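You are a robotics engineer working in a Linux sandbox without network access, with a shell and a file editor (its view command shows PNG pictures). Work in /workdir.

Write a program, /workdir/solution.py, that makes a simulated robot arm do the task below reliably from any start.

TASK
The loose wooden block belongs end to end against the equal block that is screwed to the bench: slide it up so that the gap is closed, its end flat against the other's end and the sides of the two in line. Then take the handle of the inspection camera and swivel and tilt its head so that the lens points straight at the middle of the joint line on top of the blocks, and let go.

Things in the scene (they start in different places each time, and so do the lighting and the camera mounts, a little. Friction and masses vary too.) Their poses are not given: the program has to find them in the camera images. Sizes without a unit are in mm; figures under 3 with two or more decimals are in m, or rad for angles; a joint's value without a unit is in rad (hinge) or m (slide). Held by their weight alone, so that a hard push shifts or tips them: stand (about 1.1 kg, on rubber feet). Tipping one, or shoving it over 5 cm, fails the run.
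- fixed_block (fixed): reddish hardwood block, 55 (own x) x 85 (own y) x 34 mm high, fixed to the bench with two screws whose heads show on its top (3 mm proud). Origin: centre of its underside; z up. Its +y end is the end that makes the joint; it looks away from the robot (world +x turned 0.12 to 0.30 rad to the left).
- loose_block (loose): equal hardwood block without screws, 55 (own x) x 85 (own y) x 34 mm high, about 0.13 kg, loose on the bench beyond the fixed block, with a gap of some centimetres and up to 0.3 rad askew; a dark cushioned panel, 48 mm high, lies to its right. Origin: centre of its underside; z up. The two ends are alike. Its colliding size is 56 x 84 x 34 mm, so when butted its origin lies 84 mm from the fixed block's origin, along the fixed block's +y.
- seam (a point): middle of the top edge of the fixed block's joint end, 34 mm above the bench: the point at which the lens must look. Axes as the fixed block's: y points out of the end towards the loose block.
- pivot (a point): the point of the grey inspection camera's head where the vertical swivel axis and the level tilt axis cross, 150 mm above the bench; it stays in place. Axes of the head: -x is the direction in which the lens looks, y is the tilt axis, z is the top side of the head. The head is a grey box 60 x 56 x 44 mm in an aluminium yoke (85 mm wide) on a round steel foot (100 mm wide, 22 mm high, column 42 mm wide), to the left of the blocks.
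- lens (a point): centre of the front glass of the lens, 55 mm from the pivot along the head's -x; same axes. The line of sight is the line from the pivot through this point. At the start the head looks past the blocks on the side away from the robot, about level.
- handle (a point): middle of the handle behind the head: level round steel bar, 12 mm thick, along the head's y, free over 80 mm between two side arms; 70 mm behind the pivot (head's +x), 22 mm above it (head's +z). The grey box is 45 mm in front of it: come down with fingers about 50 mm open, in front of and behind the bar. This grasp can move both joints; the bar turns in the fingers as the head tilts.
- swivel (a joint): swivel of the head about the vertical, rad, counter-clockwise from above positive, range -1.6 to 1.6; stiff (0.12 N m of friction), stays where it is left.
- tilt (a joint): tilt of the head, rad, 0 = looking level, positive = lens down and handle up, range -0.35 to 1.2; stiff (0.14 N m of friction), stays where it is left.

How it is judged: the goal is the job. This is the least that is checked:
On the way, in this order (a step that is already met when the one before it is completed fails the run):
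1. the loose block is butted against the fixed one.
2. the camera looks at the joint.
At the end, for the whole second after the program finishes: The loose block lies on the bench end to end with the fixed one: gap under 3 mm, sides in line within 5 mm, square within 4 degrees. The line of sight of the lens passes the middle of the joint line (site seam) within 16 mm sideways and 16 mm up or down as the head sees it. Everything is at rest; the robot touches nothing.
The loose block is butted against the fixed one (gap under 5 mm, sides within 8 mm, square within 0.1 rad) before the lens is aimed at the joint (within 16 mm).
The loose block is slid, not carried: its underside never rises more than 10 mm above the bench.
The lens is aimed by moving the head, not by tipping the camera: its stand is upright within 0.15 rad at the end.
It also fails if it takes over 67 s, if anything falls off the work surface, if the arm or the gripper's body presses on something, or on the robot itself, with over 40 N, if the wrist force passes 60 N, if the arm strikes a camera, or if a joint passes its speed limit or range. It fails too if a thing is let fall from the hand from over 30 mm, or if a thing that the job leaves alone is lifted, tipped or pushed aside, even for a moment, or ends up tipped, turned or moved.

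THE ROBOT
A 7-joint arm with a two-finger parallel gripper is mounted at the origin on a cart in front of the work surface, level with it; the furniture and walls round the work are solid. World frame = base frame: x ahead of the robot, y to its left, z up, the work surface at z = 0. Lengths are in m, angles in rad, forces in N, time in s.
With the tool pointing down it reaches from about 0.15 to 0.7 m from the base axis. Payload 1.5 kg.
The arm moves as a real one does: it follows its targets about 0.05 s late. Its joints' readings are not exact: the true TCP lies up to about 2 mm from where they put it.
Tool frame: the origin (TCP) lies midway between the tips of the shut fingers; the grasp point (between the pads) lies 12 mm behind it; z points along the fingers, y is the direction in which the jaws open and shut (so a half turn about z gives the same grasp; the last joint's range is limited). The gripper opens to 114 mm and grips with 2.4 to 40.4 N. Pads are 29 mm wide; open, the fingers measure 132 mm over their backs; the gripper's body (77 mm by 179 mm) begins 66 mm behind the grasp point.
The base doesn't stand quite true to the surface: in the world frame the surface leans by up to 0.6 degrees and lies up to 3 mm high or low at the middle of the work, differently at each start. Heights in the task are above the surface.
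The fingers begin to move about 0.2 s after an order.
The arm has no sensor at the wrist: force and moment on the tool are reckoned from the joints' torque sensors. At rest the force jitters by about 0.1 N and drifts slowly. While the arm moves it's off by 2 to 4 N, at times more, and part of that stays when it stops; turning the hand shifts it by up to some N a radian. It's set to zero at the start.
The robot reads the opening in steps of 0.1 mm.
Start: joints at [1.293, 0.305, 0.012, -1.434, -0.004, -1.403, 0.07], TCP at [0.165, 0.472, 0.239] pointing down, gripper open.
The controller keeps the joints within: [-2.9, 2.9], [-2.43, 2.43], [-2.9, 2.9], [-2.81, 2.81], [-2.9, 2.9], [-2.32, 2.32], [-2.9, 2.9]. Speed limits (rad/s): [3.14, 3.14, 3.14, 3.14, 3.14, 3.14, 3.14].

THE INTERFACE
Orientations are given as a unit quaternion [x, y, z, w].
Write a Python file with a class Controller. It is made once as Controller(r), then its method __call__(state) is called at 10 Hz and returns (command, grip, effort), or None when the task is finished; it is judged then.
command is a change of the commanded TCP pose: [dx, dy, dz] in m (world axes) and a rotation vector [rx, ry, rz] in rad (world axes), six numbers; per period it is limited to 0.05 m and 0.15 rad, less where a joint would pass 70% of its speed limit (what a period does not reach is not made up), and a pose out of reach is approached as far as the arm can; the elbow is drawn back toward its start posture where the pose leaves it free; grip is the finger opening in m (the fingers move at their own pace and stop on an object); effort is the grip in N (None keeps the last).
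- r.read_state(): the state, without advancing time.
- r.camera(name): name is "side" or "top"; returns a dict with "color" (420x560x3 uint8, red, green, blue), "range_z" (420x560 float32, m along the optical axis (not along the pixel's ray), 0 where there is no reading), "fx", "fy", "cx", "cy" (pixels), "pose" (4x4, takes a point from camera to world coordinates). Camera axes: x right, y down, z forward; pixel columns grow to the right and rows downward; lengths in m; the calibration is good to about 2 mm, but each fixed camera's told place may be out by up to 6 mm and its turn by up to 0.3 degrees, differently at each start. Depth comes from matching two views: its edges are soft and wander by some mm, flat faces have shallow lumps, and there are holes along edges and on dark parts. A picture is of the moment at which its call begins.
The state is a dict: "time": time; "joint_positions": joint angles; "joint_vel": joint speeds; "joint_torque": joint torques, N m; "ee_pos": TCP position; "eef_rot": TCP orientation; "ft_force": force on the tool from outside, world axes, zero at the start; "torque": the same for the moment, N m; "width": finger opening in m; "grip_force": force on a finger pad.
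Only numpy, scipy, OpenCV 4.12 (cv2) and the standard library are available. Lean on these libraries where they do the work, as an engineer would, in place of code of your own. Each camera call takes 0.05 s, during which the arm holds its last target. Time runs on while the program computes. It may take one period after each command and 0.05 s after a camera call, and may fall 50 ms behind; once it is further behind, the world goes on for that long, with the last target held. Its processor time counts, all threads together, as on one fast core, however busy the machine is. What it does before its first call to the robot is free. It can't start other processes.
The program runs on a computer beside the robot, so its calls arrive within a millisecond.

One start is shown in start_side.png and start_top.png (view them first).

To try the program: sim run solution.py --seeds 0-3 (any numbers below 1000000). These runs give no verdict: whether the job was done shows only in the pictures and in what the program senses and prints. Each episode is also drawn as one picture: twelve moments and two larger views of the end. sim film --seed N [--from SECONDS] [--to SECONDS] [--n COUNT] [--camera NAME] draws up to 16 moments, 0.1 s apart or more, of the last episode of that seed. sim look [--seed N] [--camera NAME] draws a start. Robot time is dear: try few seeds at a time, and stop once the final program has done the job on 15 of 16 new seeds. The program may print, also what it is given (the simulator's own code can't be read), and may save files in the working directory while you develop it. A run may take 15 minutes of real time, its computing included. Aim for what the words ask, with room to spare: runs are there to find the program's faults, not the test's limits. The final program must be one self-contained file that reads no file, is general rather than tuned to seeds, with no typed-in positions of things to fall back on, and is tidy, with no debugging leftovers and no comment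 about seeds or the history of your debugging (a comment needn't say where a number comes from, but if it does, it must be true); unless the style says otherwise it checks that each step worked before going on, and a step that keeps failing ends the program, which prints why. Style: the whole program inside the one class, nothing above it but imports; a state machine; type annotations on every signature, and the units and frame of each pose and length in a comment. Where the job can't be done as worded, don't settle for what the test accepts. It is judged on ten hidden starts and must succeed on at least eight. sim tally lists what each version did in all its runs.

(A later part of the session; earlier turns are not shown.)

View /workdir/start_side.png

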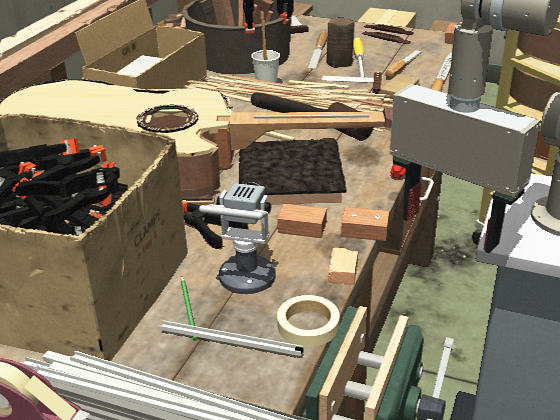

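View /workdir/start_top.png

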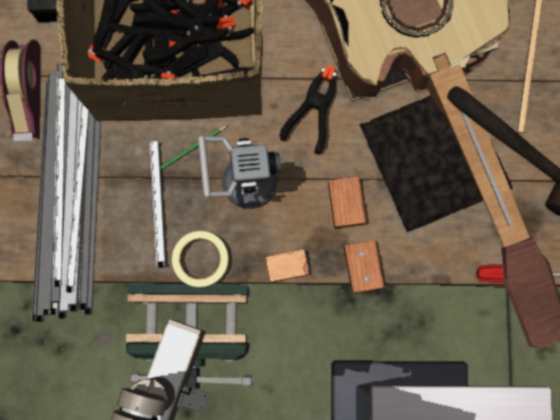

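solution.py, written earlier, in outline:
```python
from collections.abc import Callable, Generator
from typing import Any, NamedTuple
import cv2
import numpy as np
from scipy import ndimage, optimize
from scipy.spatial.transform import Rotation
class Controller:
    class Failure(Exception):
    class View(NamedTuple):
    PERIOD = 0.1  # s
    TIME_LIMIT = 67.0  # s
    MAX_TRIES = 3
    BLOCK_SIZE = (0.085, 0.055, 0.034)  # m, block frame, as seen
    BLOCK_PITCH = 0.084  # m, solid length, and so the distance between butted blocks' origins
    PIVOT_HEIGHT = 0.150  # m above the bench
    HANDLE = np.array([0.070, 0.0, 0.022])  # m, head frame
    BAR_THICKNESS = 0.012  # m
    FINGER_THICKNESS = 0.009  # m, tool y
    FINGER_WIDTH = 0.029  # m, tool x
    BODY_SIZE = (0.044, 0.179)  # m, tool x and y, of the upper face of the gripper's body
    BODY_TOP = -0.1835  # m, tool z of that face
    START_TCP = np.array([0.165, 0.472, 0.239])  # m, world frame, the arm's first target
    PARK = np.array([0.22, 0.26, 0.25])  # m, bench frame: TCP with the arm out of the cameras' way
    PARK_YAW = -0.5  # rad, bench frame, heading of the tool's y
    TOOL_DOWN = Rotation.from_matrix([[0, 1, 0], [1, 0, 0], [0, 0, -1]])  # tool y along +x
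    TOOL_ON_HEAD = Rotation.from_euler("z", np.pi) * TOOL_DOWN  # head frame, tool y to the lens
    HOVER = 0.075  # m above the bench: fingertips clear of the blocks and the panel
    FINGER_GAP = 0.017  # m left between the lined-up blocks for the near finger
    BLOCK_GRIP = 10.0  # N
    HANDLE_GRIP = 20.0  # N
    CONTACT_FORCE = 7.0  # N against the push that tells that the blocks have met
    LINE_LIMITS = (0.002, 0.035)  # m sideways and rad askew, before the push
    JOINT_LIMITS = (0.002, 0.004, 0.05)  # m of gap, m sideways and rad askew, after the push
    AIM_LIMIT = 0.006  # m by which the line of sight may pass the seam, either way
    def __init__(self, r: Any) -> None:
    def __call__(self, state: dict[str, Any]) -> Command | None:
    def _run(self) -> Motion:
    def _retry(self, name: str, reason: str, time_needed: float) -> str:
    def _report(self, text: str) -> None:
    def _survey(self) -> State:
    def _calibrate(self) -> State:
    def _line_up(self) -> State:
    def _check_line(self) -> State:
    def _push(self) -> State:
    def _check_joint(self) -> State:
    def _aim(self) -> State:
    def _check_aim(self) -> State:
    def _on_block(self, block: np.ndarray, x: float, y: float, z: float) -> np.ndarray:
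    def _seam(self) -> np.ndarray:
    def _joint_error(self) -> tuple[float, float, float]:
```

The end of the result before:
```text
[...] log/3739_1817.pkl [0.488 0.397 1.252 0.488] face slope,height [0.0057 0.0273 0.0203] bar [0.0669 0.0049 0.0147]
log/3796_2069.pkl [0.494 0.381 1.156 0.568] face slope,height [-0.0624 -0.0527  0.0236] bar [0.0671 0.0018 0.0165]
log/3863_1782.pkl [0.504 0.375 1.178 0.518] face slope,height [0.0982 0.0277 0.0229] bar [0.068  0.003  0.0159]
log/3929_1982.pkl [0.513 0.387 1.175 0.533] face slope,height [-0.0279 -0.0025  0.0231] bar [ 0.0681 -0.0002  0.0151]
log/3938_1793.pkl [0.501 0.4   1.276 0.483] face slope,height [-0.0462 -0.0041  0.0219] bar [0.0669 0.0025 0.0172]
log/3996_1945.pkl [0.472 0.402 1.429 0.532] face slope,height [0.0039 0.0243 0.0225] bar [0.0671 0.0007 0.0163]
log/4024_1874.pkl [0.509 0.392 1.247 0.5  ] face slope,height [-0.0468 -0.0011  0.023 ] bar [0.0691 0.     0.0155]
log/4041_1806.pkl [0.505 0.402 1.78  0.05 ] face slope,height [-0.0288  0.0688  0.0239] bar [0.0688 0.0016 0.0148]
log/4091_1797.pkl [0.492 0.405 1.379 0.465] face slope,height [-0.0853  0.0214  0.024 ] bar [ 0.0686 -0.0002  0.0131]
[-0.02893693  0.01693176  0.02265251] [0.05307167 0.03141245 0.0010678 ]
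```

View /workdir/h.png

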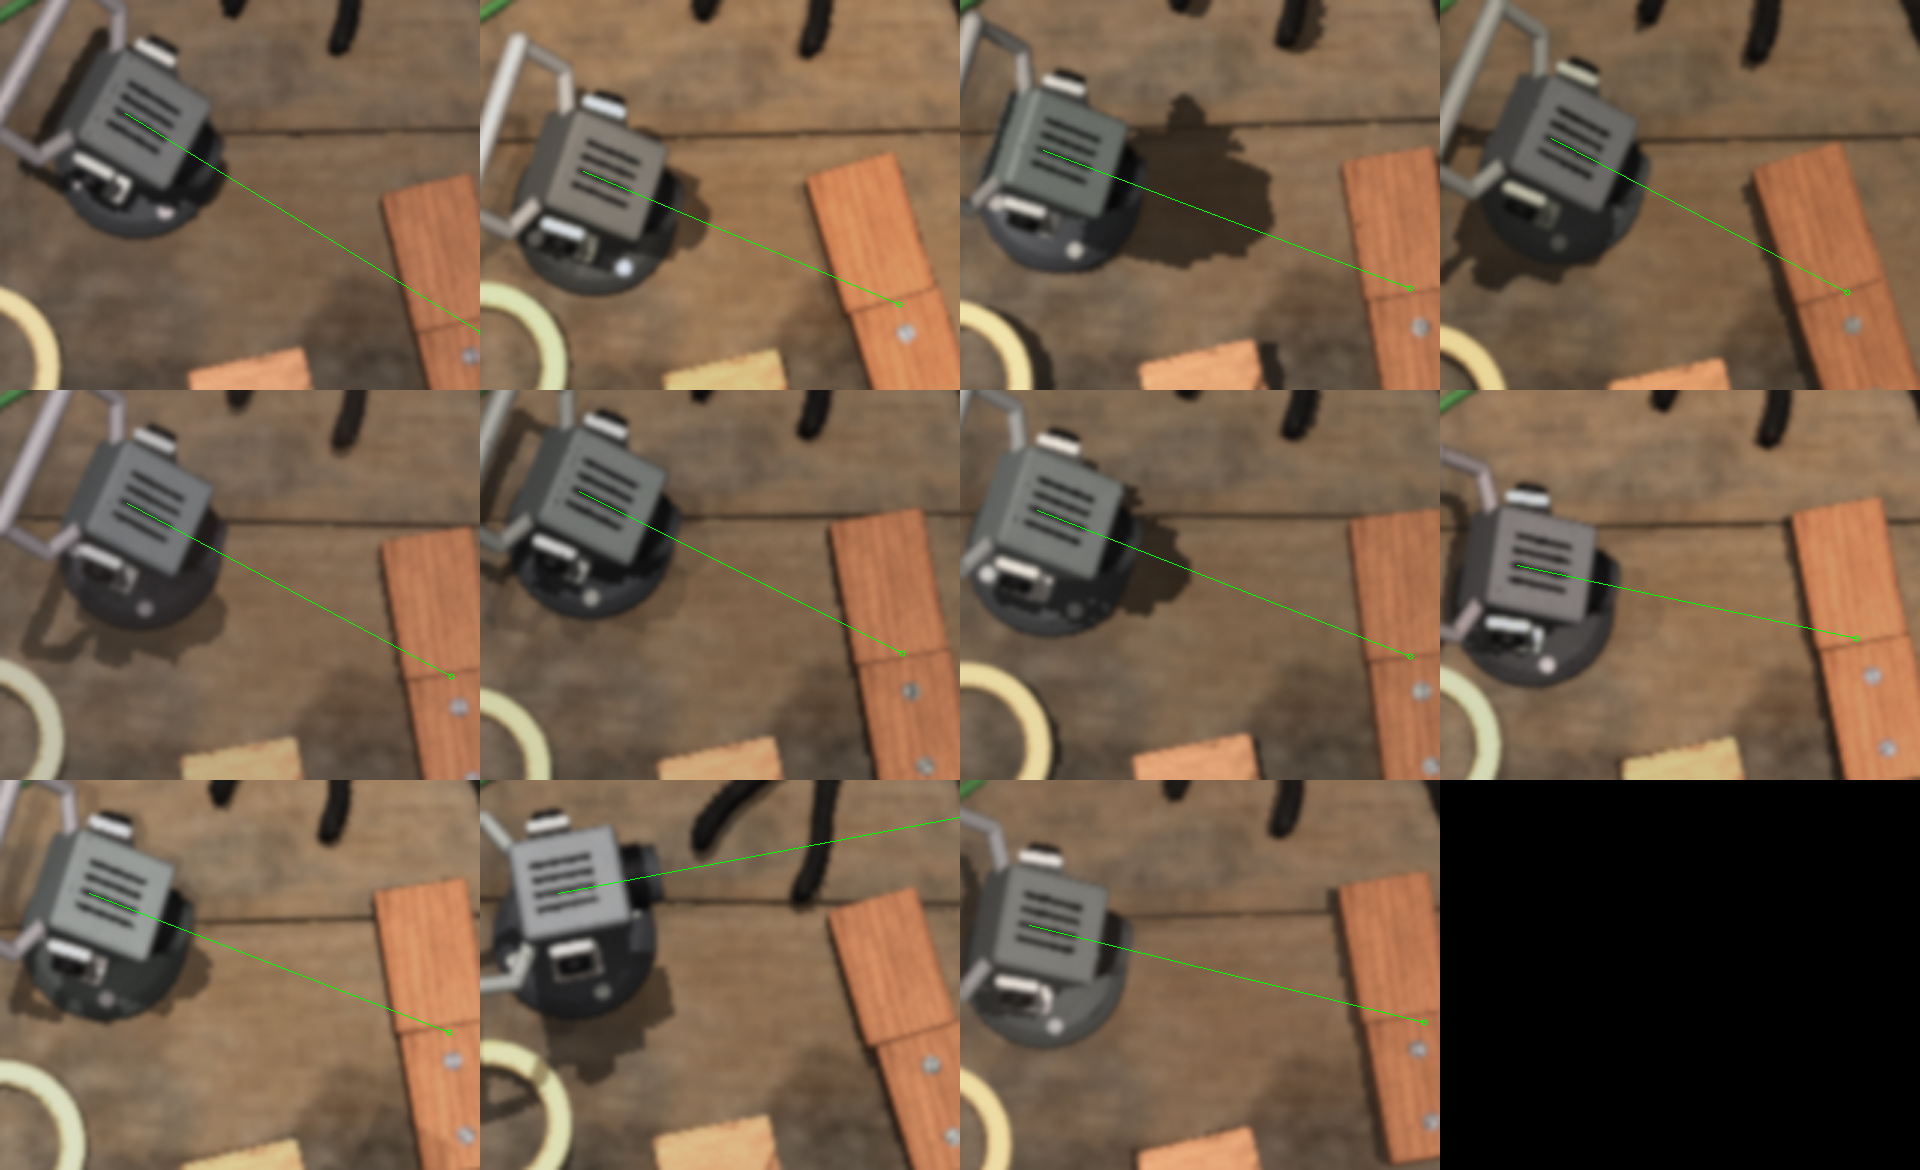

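```bash
cd /workdir; cat > pu.py <<'E'
import pickle,sys,numpy as np
from scipy.spatial.transform import Rotation as R
np.set_printoptions(suppress=True,linewidth=200)
for k in sys.argv[1:]:
    L,V,h,f,l=pickle.load(open('log/%s.pkl'%k,'rb'));B=R.from_euler('z',-f[2]);print(k)
    for l in L:
        s=l['st']
        if s['width']<.002 and l['sent'][2]<.046:
            e=(B*R.from_quat(s['eef_rot'])).apply([1,0,0])
            print('%.1f'%s['time'],(B.apply(l['sent']-[*f[:2],0])*1e3).round(1),(B.apply(l['tcp']-[*f[:2],0])*1e3).round(1),B.apply(s['ft_force']).round(1),e.round(3))
E
python3 pu.py 4041_1806 3719_1983
cat > tl.py <<'E'
import pickle,glob,numpy as np,cv2
from scipy import optimize as op
from scipy.spatial.transform import Rotation as R
from solution import Controller as C
c=C.__new__(C);A=[]
for f in sorted(glob.glob('log/*.pkl')):
    L,V,head,fixed,loose=pickle.load(open(f,'rb'))
    if V[-1]['name']!='side':continue
    T,S=[C.View(v['rgb'].astype('f4'),v['points'],v['P']) for v in V[-2:]];lt,ls=c._line_image(T),c._line_image(S)
    def fit(idx,free):
        def m(z):
            h=head.copy();h[free]+=z*np.array([.001,.001,.02,.02])[free];p,s=c._head_marks(h);return -(c._sample(lt,c._project(T,p[idx]))*s[idx]).mean()
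        h=np.zeros(4);h[free]=op.minimize(m,np.zeros(len(free)),method='Nelder-Mead',options=dict(initial_simplex=np.vstack([np.zeros(len(free)),np.eye(len(free))]),xatol=.02)).x*np.array([.001,.001,.02,.02])[free];return h
    a=np.arange(110)
    print(f,'top only',fit(a,[0,1,2,3]).round(4),'bar+cheeks',fit(a[40:],[0,1,2,3])[3].round(3),'slots+bar',fit(a[:86],[0,1,2,3])[3].round(3))
    _,_,sl=c._search_head(S,ls,[head],13);B=[]
    for v,s in((T,0),(S,sl)):
        u=c._project(v,c._head_marks(head)[0])+s;o=u.mean(0).astype(int)-40
        b=cv2.resize(v.rgb[o[1]:o[1]+80,o[0]:o[0]+80,::-1].astype('u1'),None,fx=6,fy=6,interpolation=cv2.INTER_CUBIC)
        for p in (u-o+.5)*6: cv2.circle(b,tuple(p.astype(int)),1,(0,0,255),-1)
        B.append(b)
    A.append(np.vstack(B))
cv2.imwrite('h.png',np.hstack(A[:4]))
E
python3 tl.py
```

View /workdir/h.png

```text
4041_1806
15.2 [157.3  -0.1  44. ] [156.6   1.8  44.7] [ 0.2 -0.5 -1.3] [ 0.002  1.    -0.001]
15.3 [157.3  -0.1  44. ] [156.9   1.2  43.3] [-0.3  0.2 -1.3] [ 0.003  1.    -0.001]
15.4 [157.3  -0.1  44. ] [157.1   0.7  43.3] [-0.9  0.6 -1.3] [ 0.004  1.    -0.001]
15.5 [157.3  -0.1  44. ] [157.2   0.3  43.2] [-0.5  0.2 -1.2] [ 0.005  1.    -0.001]
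15.6 [157.3  -0.1  40.6] [157.6   0.1  42.3] [ 1.   0.6 -0.6] [ 0.005  1.    -0.001]
15.7 [157.3  -0.1  37.2] [157.2   0.1  38.8] [ 0.6  0.4 -0.9] [ 0.005  1.    -0.001]
15.8 [157.3  -0.1  33.8] [157.2   0.   35.2] [-0.1  2.2  0.2] [ 0.005  1.    -0.001]
15.9 [157.3  -0.1  30.4] [157.1   0.   31.6] [ 0.6  1.2 -0.8] [ 0.005  1.    -0.001]
16.0 [157.3  -0.1  27. ] [157.1   0.   28.1] [0.2 1.2 0.6] [ 0.005  1.    -0.001]
16.1 [157.3  -0.1  27. ] [157.3  -0.   27.6] [-3.8  0.   5.1] [ 0.005  1.    -0.001]
16.2 [157.3  -0.1  27. ] [157.5  -0.   27.6] [-2.9  0.8  4.3] [ 0.005  1.    -0.001]
16.3 [156.4  -0.1  27. ] [157.5  -0.   27.5] [-3.3  1.3  7.2] [ 0.005  1.    -0.001]
16.4 [154.1  -0.1  27. ] [157.4  -0.2  27.3] [-2.   0.5  9.9] [ 0.005  1.    -0.001]
16.5 [150.9  -0.1  27. ] [156.7  -0.9  27.1] [-0.4  1.5  8.2] [0.016 1.    0.001]
16.6 [147.4  -0.1  27. ] [155.1  -2.6  27. ] [ 0.6 -1.   5.3] [0.018 1.    0.001]
16.7 [144.2  -0.1  27. ] [152.   -5.6  26.6] [1.5 0.4 6. ] [ 0.016  1.    -0.005]
16.8 [141.9  -0.1  27. ] [148.5  -6.   26. ] [ 0.4 -1.   4. ] [ 0.016  1.    -0.006]
16.9 [141.   -0.1  27. ] [144.9  -5.3  24.7] [ 1.5 -1.5  0.5] [ 0.016  1.    -0.005]
17.0 [140.2  -0.1  27. ] [140.5  -1.9  23.3] [-0.5 -0.6 -1.6] [0.015 1.    0.   ]
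17.1 [139.4  -0.1  27. ] [138.2  -0.3  23.5] [-0.1 -0.6 -2.1] [ 0.002  1.    -0.001]
17.2 [138.6  -0.1  27. ] [138.1   0.4  24.4] [ 1.5 -0.1 -2.6] [ 0.001  1.    -0.   ]
17.3 [137.9  -0.1  27. ] [137.9   0.5  25.3] [ 0.4  0.8 -2.3] [ 0.002  1.    -0.   ]
17.4 [137.1  -0.1  27. ] [137.9   0.5  26. ] [ 1.5 -0.3 -1.5] [ 0.003  1.    -0.   ]
17.5 [136.3  -0.1  27. ] [137.9   0.5  26.7] [2.8 1.  0. ] [ 0.003  1.    -0.   ]
17.6 [135.5  -0.1  27. ] [137.8   0.4  27.2] [ 3.   0.5 -0.4] [ 0.004  1.    -0.   ]
17.7 [134.7  -0.1  27. ] [137.8   0.4  27.7] [4.6 0.5 0. ] [ 0.004  1.    -0.   ]
17.8 [133.9  -0.1  27. ] [137.8   0.4  28.1] [5.8 0.9 0.7] [ 0.004  1.    -0.   ]
17.9 [133.1  -0.1  27. ] [137.8   0.4  28.4] [ 6.3  1.  -0.8] [ 0.003  1.    -0.   ]
18.0 [132.4  -0.1  27. ] [137.7   0.4  28.8] [ 6.7  1.6 -0.5] [ 0.003  1.    -0.001]
18.1 [131.6  -0.1  27. ] [137.7   0.3  29.1] [ 8.2  0.8 -0.7] [ 0.002  1.    -0.001]
18.2 [130.8  -0.1  27. ] [137.7   0.3  29.5] [ 8.1  1.7 -0.6] [ 0.001  1.    -0.002]
18.3 [130.   -0.1  27. ] [137.7   0.2  29.9] [ 8.7  1.4 -0.7] [ 0.002  1.    -0.002]
18.4 [131.4  -0.1  27.3] [137.7   0.2  29.9] [ 8.5  1.3 -1.8] [ 0.002  1.    -0.003]
18.5 [134.8   0.   28. ] [137.6   0.4  31.3] [ 6.8  1.7 -3.2] [ 0.001  1.    -0.002]
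18.6 [138.9   0.1  28.8] [137.6   0.4  31.8] [ 4.1  0.7 -1.5] [ 0.005  1.    -0.001]
18.7 [142.3   0.2  29.6] [137.8   0.2  30.7] [ 0.3  0.6 -2.5] [ 0.006  1.    -0.001]
18.8 [143.7   0.2  29.9] [137.8   0.   29.6] [-0.5  1.8 -0.5] [ 0.006  1.    -0.003]
18.9 [143.7   0.2  32.5] [140.    0.2  30.4] [-1.6  0.5 -0.2] [ 0.006  1.    -0.002]
19.0 [143.7   0.2  37.4] [140.5   0.2  31.9] [-0.1  0.2 -1.1] [ 0.006  1.    -0.002]
19.1 [143.7   0.2  40. ] [141.4   0.2  35. ] [-0.5 -0.6 -2.4] [ 0.006  1.    -0.002]
19.2 [143.7   0.2  45.5] [141.6   0.2  39.4] [ 0.7  1.1 -2.2] [ 0.006  1.    -0.002]
3719_1983
14.3 [157.8   0.7  44. ] [157.2   1.8  44.8] [ 1.1 -0.5 -1. ] [0.004 1.    0.002]
14.4 [157.8   0.7  44. ] [157.4   1.7  43.4] [ 3.1 -0.6 -0.4] [0.004 1.    0.002]
14.5 [157.8   0.7  44. ] [157.6   1.7  43.4] [ 3.  -0.3 -0.8] [0.004 1.    0.002]
14.6 [157.8   0.7  44. ] [157.7   1.6  43.3] [ 2.7 -0.1 -1.1] [0.004 1.    0.002]
14.7 [157.8   0.7  44. ] [157.6   1.3  43.2] [ 3.1  0.  -0.6] [0.005 1.    0.002]
14.8 [157.8   0.7  40.8] [158.    1.1  42.4] [ 1.9 -0.6 -1.6] [0.005 1.    0.002]
14.9 [157.8   0.7  37.5] [157.7   1.   39.1] [ 1.5  1.1 -2.5] [0.006 1.    0.002]
15.0 [157.8   0.7  34.3] [157.7   0.9  35.6] [ 2.1  0.7 -1.8] [0.006 1.    0.002]
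15.1 [157.8   0.7  31. ] [157.6   0.8  32.2] [ 2.1 -1.5 -0.5] [0.006 1.    0.002]
15.2 [157.8   0.7  27.8] [157.6   0.8  28.8] [ 2.6 -0.1  1.8] [0.006 1.    0.002]
15.3 [157.8   0.7  24.5] [157.6   0.8  25.5] [3.1 1.5 0. ] [0.006 1.    0.002]
15.4 [157.8   0.7  21.3] [157.6   0.8  22.2] [ 2.1  0.5 -1.6] [0.006 1.    0.002]
15.5 [157.8   0.7  18. ] [157.6   0.8  19. ] [ 2.  -0.  -0.3] [0.006 1.    0.002]
15.6 [157.8   0.7  18. ] [157.1   0.8  17.1] [ 1.8  0.2 -0.7] [0.006 1.    0.002]
15.7 [157.8   0.7  18. ] [157.3   0.8  17.1] [ 1.3  0.1 -1.9] [0.006 1.    0.002]
15.8 [156.9   0.7  18. ] [157.2   0.7  16.9] [ 3.  -0.2 -0.8] [0.006 1.    0.002]
15.9 [154.5   0.7  18. ] [155.    0.2  15.2] [4.  0.3 0.3] [0.006 1.    0.001]
16.0 [151.2   0.7  18. ] [152.3  -0.3  14.6] [ 2.3  0.4 -2.1] [0.01  1.    0.001]
16.1 [147.6   0.7  18. ] [148.6  -0.9  15. ] [ 2.9 -1.3 -1.3] [0.013 1.    0.002]
16.2 [144.3   0.7  18. ] [145.4  -0.9  16. ] [ 2.1 -0.7 -0.8] [0.013 1.    0.002]
16.3 [141.9   0.7  18. ] [142.7  -0.   16.7] [ 2.2 -0.7 -0.8] [0.01  1.    0.002]
16.4 [141.    0.7  18. ] [141.    0.7  17.2] [ 2.   1.  -1.2] [0.008 1.    0.002]
16.5 [140.2   0.7  18. ] [140.3   1.2  17.4] [ 1.8  0.7 -0.9] [0.006 1.    0.002]
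16.6 [139.4   0.7  18. ] [139.5   1.2  17.5] [ 3.1  0.3 -1.1] [0.006 1.    0.002]
16.7 [138.6   0.7  18. ] [139.1   1.3  17.5] [ 4.1  0.3 -1.8] [0.006 1.    0.002]
16.8 [137.9   0.7  18. ] [139.1   1.4  17.6] [ 3.6  0.9 -1.6] [0.005 1.    0.003]
16.9 [137.1   0.7  18. ] [139.1   1.4  17.7] [ 3.6 -0.1 -1.6] [0.005 1.    0.003]
17.0 [136.3   0.7  18. ] [139.    1.3  18.2] [ 4.8  0.3 -2.3] [0.005 1.    0.004]
17.1 [135.5   0.7  18. ] [139.    1.3  18.6] [ 6.6  0.9 -1.7] [0.005 1.    0.004]
17.2 [134.7   0.7  18. ] [139.    1.3  19. ] [ 8.3  1.4 -1.3] [0.005 1.    0.004]
17.3 [133.9   0.7  18. ] [139.    1.3  19.5] [ 9.3  1.1 -2.4] [0.005 1.    0.004]
17.4 [135.7   0.8  18.2] [139.    1.3  19.6] [ 9.7  0.7 -2.8] [0.005 1.    0.004]
17.5 [139.4   1.   18.7] [138.9   1.2  20.9] [ 5.6  1.5 -1.3] [0.006 1.    0.003]
17.6 [143.2   1.2  19.3] [139.    0.9  20.7] [ 2.8  0.6 -1. ] [0.008 1.    0.002]
17.7 [145.    1.3  19.5] [139.2   0.6  19.7] [ 0.5  0.5 -0.9] [ 0.008  1.    -0.   ]
17.8 [145.    1.3  21. ] [141.5   0.8  20. ] [ 0.8  0.1 -1.3] [0.007 1.    0.   ]
17.9 [145.    1.3  24.8] [142.1   0.9  21.1] [ 1.7 -1.2 -0.5] [0.007 1.    0.   ]
18.0 [145.    1.3  29.7] [142.    0.9  23.5] [ 1.8 -0.6 -1.3] [ 0.006  1.    -0.   ]
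18.1 [145.    1.3  34.7] [143.1   1.   29.1] [ 2.2  0.3 -2.7] [0.006 1.    0.   ]
18.2 [145.    1.3  38.5] [144.    1.1  34.6] [ 1.4  0.6 -0.3] [0.006 1.    0.001]
18.3 [145.    1.3  40. ] [144.5   1.3  38.1] [ 2.4 -0.8 -2.4] [0.006 1.    0.001]
18.4 [145.    1.3  45.5] [143.8   1.2  41.4] [ 1.8  0.  -1.7] [0.006 1.    0.001]
log/3594_1725.pkl top only [-0.0003 -0.0007  0.005  -0.0237] bar+cheeks -0.03 slots+bar -0.02
log/3719_1983.pkl top only [-0.0005 -0.0014 -0.0047 -0.039 ] bar+cheeks -0.039 slots+bar -0.022
log/3739_1817.pkl top only [-0.0003 -0.001  -0.0107 -0.034 ] bar+cheeks -0.03 slots+bar -0.026
log/3796_2069.pkl top only [-0.0006 -0.0012 -0.0155 -0.0401] bar+cheeks -0.02 slots+bar -0.019
log/3863_1782.pkl top only [-0.0003 -0.0008 -0.0079 -0.0262] bar+cheeks -0.025 slots+bar -0.029
log/3929_1982.pkl top only [-0.0002 -0.0007 -0.004  -0.0222] bar+cheeks -0.025 slots+bar -0.045
log/3938_1793.pkl top only [-0.0005 -0.0015 -0.0079 -0.052 ] bar+cheeks -0.052 slots+bar -0.05
log/3996_1945.pkl top only [-0.0002 -0.0015 -0.0149 -0.0402] bar+cheeks -0.043 slots+bar -0.047
log/4024_1874.pkl top only [-0.0003 -0.0009 -0.0127 -0.03  ] bar+cheeks -0.033 slots+bar -0.023
log/4091_1797.pkl top only [-0.0003 -0.001  -0.0059 -0.031 ] bar+cheeks -0.03 slots+bar -0.004
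```

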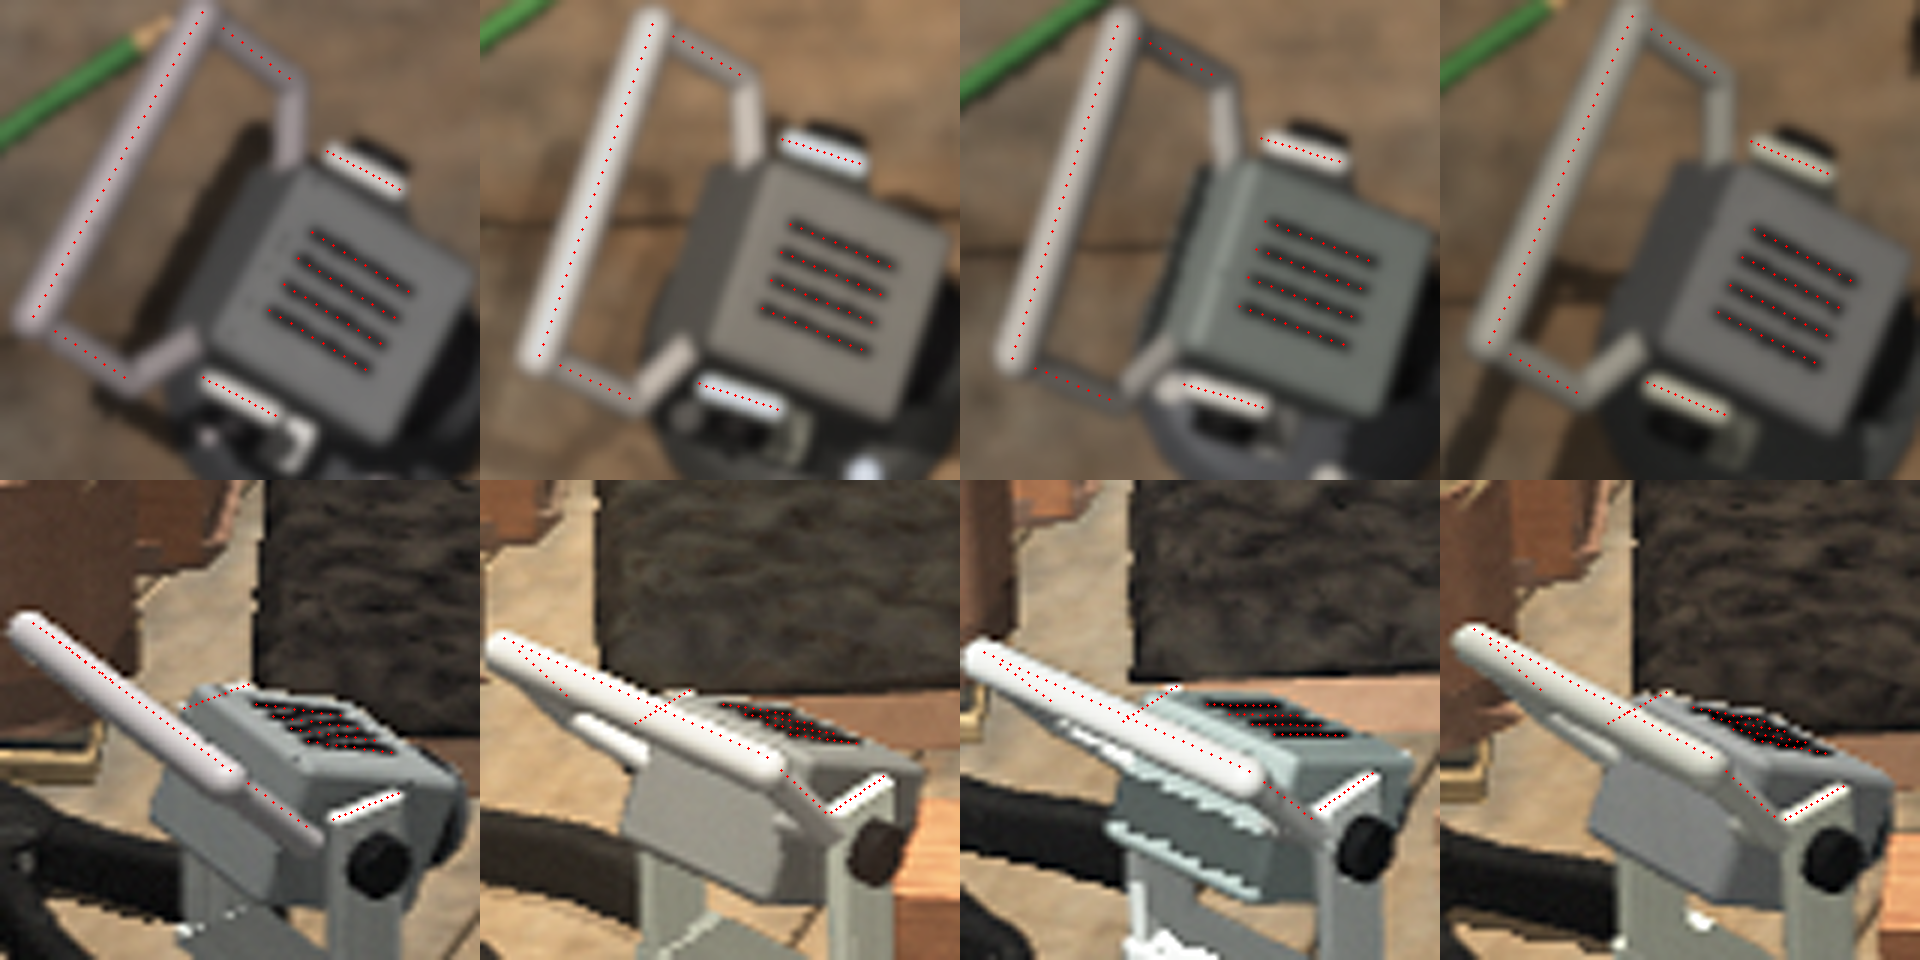

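```bash
cd /workdir; cat > bun.py <<'E'
import pickle,glob,numpy as np,cv2
from scipy import optimize as op, ndimage as ni
from solution import Controller as C
np.set_printoptions(suppress=True,linewidth=200)
c=C.__new__(C);S=[];run=0;X=[];SL=[]
for f in sorted(glob.glob('log/*.pkl')):
    L,V,head,fixed,loose=pickle.load(open(f,'rb'))
    I=[i for i,v in enumerate(V) if v['name']=='side']
    if not I: continue
    for i in I:
        T,D=[C.View(v['rgb'].astype('f4'),v['points'],v['P']) for v in V[i-1:i+1]]
        c.head=V[i]['head'];it=iter([T,D]);c._look=lambda n:next(it);c._relocate_head()
        ls=c._line_image(D);sl=c._search_head(D,ls,[c.head],13)[2]
        S.append((run,T,D,ni.spline_filter(c._line_image(T)),ni.spline_filter(ls)));X.append(c.head.copy())
    SL.append(sl);run+=1
X=np.array(X);SL=np.array(SL,float)
names='slotx slotz slotpitch cheekx cheekz cheeky lit army armz1 armz2'.split()
g0=np.array([-2,22,8,0,16,35,2,46,19,9.])
def marks(h,g,side):
    sx,sz,sp,cx,cz,cy,lit,ay,a1,a2=g;l=np.linspace
    sl=np.vstack([l((sx-16,y*sp,sz),(sx+16,y*sp,sz),10) for y in(-1.5,-.5,.5,1.5)])
    ha=np.vstack([l((70,-46,22),(70,46,22),30)]+[l((62,y,a1),(36,y,a2),8) for y in(-ay,ay)])
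    ch=np.vstack([l((cx-11,y,cz),(cx+11,y,cz),12) for y in(-cy,cy)])
    cs,sn,ct,st=np.cos(h[2]),np.sin(h[2]),np.cos(h[3]),np.sin(h[3])
    Z=np.array([[cs,-sn,0],[sn,cs,0],[0,0,1]]);H=Z@np.array([[ct,0,-st],[0,1,0],[st,0,ct]])
    return np.vstack([sl@H.T,ha@H.T+[0,0,lit*side],ch@Z.T])/1e3+[h[0],h[1],.15]
sg=np.r_[-np.ones(40),np.ones(70)]
def samp(im,u):return ni.map_coordinates(im,u.T[::-1],order=3,prefilter=False)
sc=np.array([.001,.001,.02,.02]);n=len(S)
def one(i,z):
    r,T,D,a,b=S[i];h=X[i]+z[:4]*sc;g=g0+z[6:]
    return -((samp(a,c._project(T,marks(h,g,0)))+samp(b,c._project(D,marks(h,g,1))+SL[r]+z[4:6]*.6))*sg).mean()
def F(z):
    f=0;G=np.zeros_like(z)
    for i in range(n):
        idx=np.r_[4*i:4*i+4,4*n+2*S[i][0]+np.arange(2),len(z)-10:len(z)];y=z[idx];v=one(i,y);f+=v
        G[idx]+=[(one(i,y+1e-4*e)-v)/1e-4 for e in np.eye(16)]
    return f,G
r=op.minimize(F,np.zeros(4*n+2*run+10),jac=True,method='L-BFGS-B',options=dict(maxiter=200))
print(r.fun/n,r.nit,dict(zip(names,(g0+r.x[-10:]).round(2))))
d=r.x[:4*n].reshape(n,4)*sc
for i in range(n):print(S[i][0],X[i].round(3),d[i].round(4))
E
OMP_NUM_THREADS=1 python3 bun.py
python3 - <<'E'
import pickle,glob,numpy as np,cv2
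A=[]
for f in sorted(glob.glob('/workdir/log/*.pkl')):
    L,V,head,fixed,loose=pickle.load(open(f,'rb'));v=V[0]
    x,y=np.mgrid[.66:.42:-.0006,.33:.13:-.0006];P=np.stack([x,y,0*x+.028],-1)@v['P'][:,:3].T+v['P'][:,3];u=(P[...,:2]/P[...,2:]).astype('f4')
    im=cv2.remap(v['rgb'][...,::-1].astype('u1'),u,None,cv2.INTER_CUBIC);z=cv2.remap(np.nan_to_num(v['points'][...,2],nan=-1),u,None,cv2.INTER_NEAREST)
    cv2.drawContours(im,cv2.findContours((z>.012).astype('u1'),cv2.RETR_LIST,1)[0],-1,(0,255,0));cv2.putText(im,f[-13:-4],(5,20),0,.6,(255,255,255));A.append(im)
A.append(0*im);cv2.imwrite('/workdir/h.png',np.vstack([np.hstack(A[:6]),np.hstack(A[6:12])]))
E
```

View /workdir/h.png

```text
-93.28835833831293 78 {'slotx': np.float64(-2.71), 'slotz': np.float64(22.07), 'slotpitch': np.float64(7.99), 'cheekx': np.float64(-1.67), 'cheekz': np.float64(14.87), 'cheeky': np.float64(35.1), 'lit': np.float64(0.82), 'army': np.float64(46.09), 'armz1': np.float64(19.44), 'armz2': np.float64(9.48)}
0 [0.506 0.373 1.768 0.069] [-0.0001  0.0013 -0.0005  0.0131]
0 [0.506 0.373 1.068 0.451] [ 0.0008  0.001  -0.      0.0238]
0 [0.506 0.373 1.067 0.465] [0.0007 0.001  0.0001 0.0212]
1 [ 0.474  0.386  1.657 -0.02 ] [0.     0.0011 0.0016 0.0124]
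1 [0.474 0.386 1.23  0.547] [0.0006 0.0009 0.0024 0.021 ]
2 [0.487 0.394 1.683 0.058] [0.     0.001  0.0013 0.0138]
2 [0.488 0.397 1.252 0.488] [ 0.0004  0.0004 -0.0118  0.0117]
3 [0.493 0.383 1.752 0.138] [-0.0003  0.0017  0.0011  0.012 ]
3 [0.494 0.381 1.156 0.568] [ 0.0007  0.0008 -0.001   0.0193]
4 [0.504 0.376 1.731 0.171] [-0.      0.0015  0.0003  0.0128]
4 [0.504 0.375 1.178 0.518] [0.0004 0.0005 0.001  0.0202]
5 [0.511 0.387 1.683 0.036] [-0.0001  0.0014  0.0038  0.0154]
5 [0.513 0.387 1.175 0.533] [ 0.0007  0.0009 -0.0004  0.0195]
6 [ 0.5    0.399  1.772 -0.07 ] [-0.0001  0.0013  0.0004  0.0127]
6 [0.501 0.4   1.275 0.447] [ 0.0005  0.001  -0.0017  0.0227]
6 [0.501 0.4   1.276 0.483] [ 0.0005  0.0009 -0.0012  0.0197]
7 [0.472 0.401 1.715 0.173] [-0.      0.0014  0.0016  0.0113]
7 [0.472 0.402 1.429 0.532] [ 0.0003  0.0006 -0.0007  0.0214]
8 [0.509 0.391 1.763 0.13 ] [-0.0002  0.0013  0.0016  0.013 ]
8 [0.509 0.392 1.247 0.5  ] [ 0.0005  0.0008 -0.0014  0.0199]
9 [0.491 0.402 1.774 0.113] [-0.0001  0.0013  0.0023  0.0141]
9 [0.492 0.405 1.379 0.465] [ 0.0004  0.001  -0.0017  0.0213]
```

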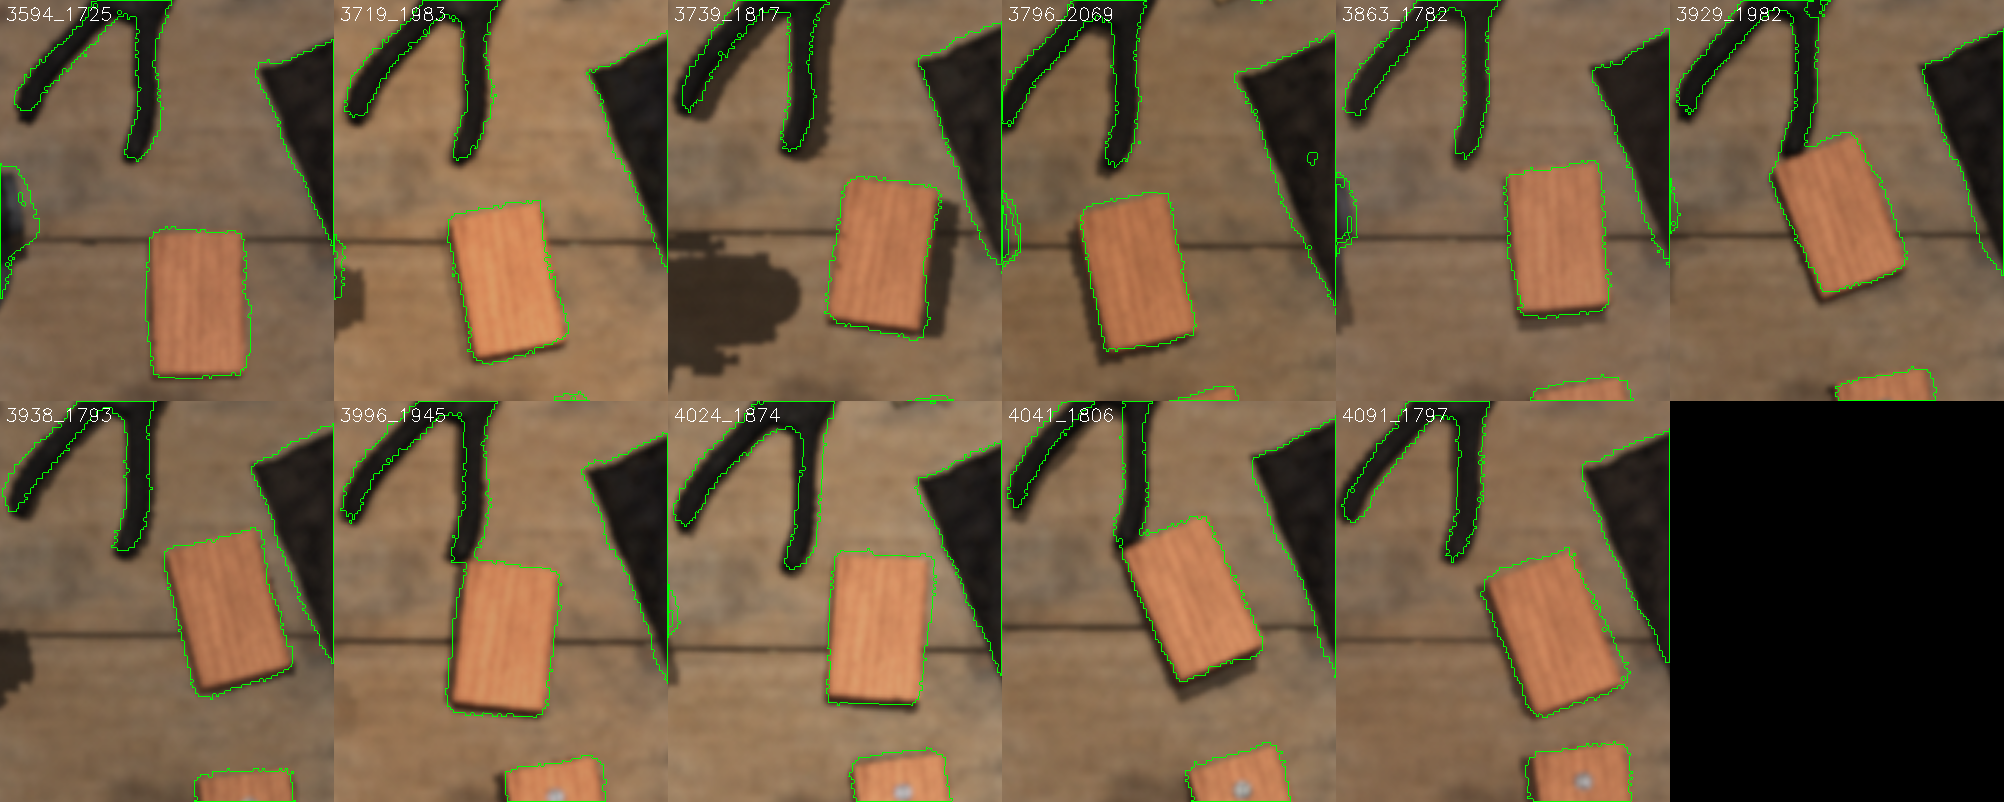

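```bash
cd /workdir; python3 - <<'E'
import pickle,numpy as np,cv2
from scipy.spatial.transform import Rotation as R
np.set_printoptions(suppress=True,linewidth=200)
L,V,h,f,l=pickle.load(open('log/4041_1806.pkl','rb'));B=R.from_euler('z',-f[2])
for l in L:
    s=l['st']
    if 15.6<s['time']<17.3 or 6<s['time']<9: print('%.1f'%s['time'],(l['tcp']*1e3).round(1),B.apply(s['ft_force']).round(1),B.apply(s['torque']).round(2),s['grip_force'])
A=[]
for v in V:
    if v['name']!='top':continue
    x,y=np.mgrid[.70:.36:-.0006,.35:.10:-.0006];P=np.stack([x,y,0*x+.028],-1)@v['P'][:,:3].T+v['P'][:,3];u=(P[...,:2]/P[...,2:]).astype('f4')
    im=cv2.remap(v['rgb'][...,::-1].astype('u1'),u,None,cv2.INTER_CUBIC)
    for w,d in((9,14.5),(89.5,22)):
        q=B.inv().apply(np.array([[157+a*w,b*d,0] for a,b in((1,1),(1,-1),(-1,-1),(-1,1))])/1e3)[:,:2]+f[:2]
        cv2.polylines(im,[(np.c_[.35-q[:,1],.70-q[:,0]]/.0006).astype('i4')],1,(0,255,0))
    A.append(im)
cv2.imwrite('h.png',np.hstack([A[0],A[-2],A[-1]]))
E
```

View /workdir/h.png

```text
6.0 [540.8 215.8  43.6] [ 0.5  2.1 -0.5] [-0.03  0.01 -0.06] 0.0
6.1 [541.2 214.9  43.6] [-0.3  1.1 -0.2] [-0.03 -0.02 -0.09] 0.0
6.2 [541.1 214.3  43.6] [ 0.8  0.4 -1.6] [ 0.11 -0.06  0.04] 0.0
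6.3 [540.5 215.1  43.4] [-0.8 -0.3 -2. ] [ 0.19 -0.13 -0.02] 0.0
6.4 [540.  215.6  43.2] [-0.3 -0.  -1.6] [ 0.14 -0.07 -0.02] 0.0
6.5 [539.7 215.9  43. ] [ 0.7 -0.1 -1.5] [ 0.13 -0.05  0.06] 0.0
6.6 [539.5 215.9  42.9] [ 0.4  1.  -1.3] [ 0.08 -0.04 -0.02] 0.0
6.7 [539.3 215.8  42.7] [ 0.2  0.5 -1.9] [ 0.13 -0.07 -0.02] 0.0
6.8 [539.7 215.9  42.9] [-0.3  0.5 -1.5] [ 0.12 -0.07 -0.05] 0.0
6.9 [540.4 216.2  41.9] [-0.4  0.  -0.7] [ 0.07 -0.04 -0.03] 0.0
7.0 [541.7 216.8  39.2] [-1.9  0.5 -1.9] [ 0.13 -0.16 -0.2 ] 0.0
7.1 [542.8 217.3  36.1] [-0.6  0.1 -2.5] [ 0.2  -0.15 -0.06] 0.0
7.2 [542.2 217.   32.2] [-0.4  1.  -2.3] [ 0.16 -0.13 -0.09] 0.0
7.3 [541.3 216.6  28.4] [-0.2  0.3 -0.7] [ 0.06 -0.03 -0.03] 0.0
7.4 [541.4 216.4  27.5] [-1.1  1.1  2.6] [ 0.12 -0.11 -0.09] 1.737429760332816
7.5 [541.4 216.4  27.5] [-1.3  1.   2.4] [ 0.1  -0.13 -0.12] 1.626011652087982
7.6 [541.4 216.5  27.5] [-1.1  0.9  2.3] [ 0.1  -0.11 -0.09] 1.5529909729139035
7.7 [541.4 216.5  27.4] [-0.8  1.1  3.5] [ 0.07 -0.11 -0.05] 2.0426275295994856
7.8 [543.  217.3  27. ] [ 1.   0.2 -0. ] [ 0.22 -0.51 -0.05] 1.1944070394747541
7.9 [542.  216.6  26.8] [-0.3  1.6  2. ] [ 0.18 -0.23 -0.12] 10.354426021181098
8.0 [542.  216.6  26.8] [0.4 1.4 2.1] [ 0.15 -0.38 -0.13] 10.369674740801429
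8.1 [541.8 216.6  26.8] [0.6 0.9 2.1] [ 0.15 -0.46 -0.11] 10.205084188248748
8.2 [541.4 216.4  26.8] [1.6 2.2 7.3] [ 0.13 -0.58 -0.2 ] 10.285376871956942
8.3 [539.9 215.8  26.8] [0.5 0.5 5.9] [ 0.18 -0.72 -0.18] 10.297018215412663
8.4 [536.8 215.1  26.8] [1.6 1.2 3.9] [ 0.16 -0.88 -0.12] 10.168768611056294
8.5 [533.  214.4  26.8] [1.6 1.  3.1] [ 0.2  -0.92 -0.1 ] 10.130721350049043
8.6 [529.  213.8  26.8] [2.2 1.8 5.5] [-0.02 -0.76 -0.09] 10.090118707082638
8.7 [524.3 213.1  26.9] [2.6 0.7 4. ] [ 0.04 -0.68 -0.  ] 10.055970377086396
8.8 [519.3 212.7  27. ] [2.6 1.1 2.9] [ 0.07 -0.68 -0.03] 10.04438710926479
8.9 [513.8 211.8  27.1] [1.4 0.  1.2] [ 0.15 -0.6   0.01] 10.102674473732804
15.7 [554.5 226.5  38.8] [ 0.6  0.4 -0.9] [0.07 0.05 0.01] 0.0
15.8 [554.5 226.4  35.2] [-0.1  2.2  0.2] [-0.05  0.09 -0.14] 0.0
15.9 [554.4 226.4  31.6] [ 0.6  1.2 -0.8] [ 0.04  0.05 -0.04] 0.0
16.0 [554.4 226.4  28.1] [0.2 1.2 0.6] [-0.04  0.13 -0.07] 0.10026311961837564
16.1 [554.6 226.4  27.6] [-3.8  0.   5.1] [ 0.12  0.23 -0.11] 2.7760935219748717
16.2 [554.8 226.5  27.6] [-2.9  0.8  4.3] [ 0.11  0.18 -0.13] 2.5841021704377454
16.3 [554.8 226.4  27.5] [-3.3  1.3  7.2] [ 0.12  0.14 -0.18] 3.868120412477083
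16.4 [554.7 226.3  27.3] [-2.   0.5  9.9] [ 0.2  -0.02 -0.07] 5.197528120926265
16.5 [554.2 225.4  27.1] [-0.4  1.5  8.2] [ 0.15 -0.16 -0.08] 4.780024830151888
16.6 [553.2 223.3  27. ] [ 0.6 -1.   5.3] [ 0.16 -0.57 -0.03] 3.6804738576664864
16.7 [551.2 219.5  26.6] [1.5 0.4 6. ] [-0.15 -0.43 -0.13] 2.9559446076518725
16.8 [547.9 218.1  26. ] [ 0.4 -1.   4. ] [-0.1  -0.42 -0.12] 2.5550406813795234
16.9 [544.3 217.7  24.7] [ 1.5 -1.5  0.5] [-0.   -0.24  0.05] 1.2665360437165418
17.0 [539.1 219.6  23.3] [-0.5 -0.6 -1.6] [ 0.09 -0.25 -0.05] 0.42283874966187796
17.1 [536.4 220.5  23.5] [-0.1 -0.6 -2.1] [ 0.06 -0.2  -0.05] 0.3592497542831552
17.2 [536.1 221.2  24.4] [ 1.5 -0.1 -2.6] [ 0.1  -0.17  0.03] 0.3106779452775754
17.3 [535.9 221.2  25.3] [ 0.4  0.8 -2.3] [ 0.12 -0.18 -0.06] 0.38048360351039534
```

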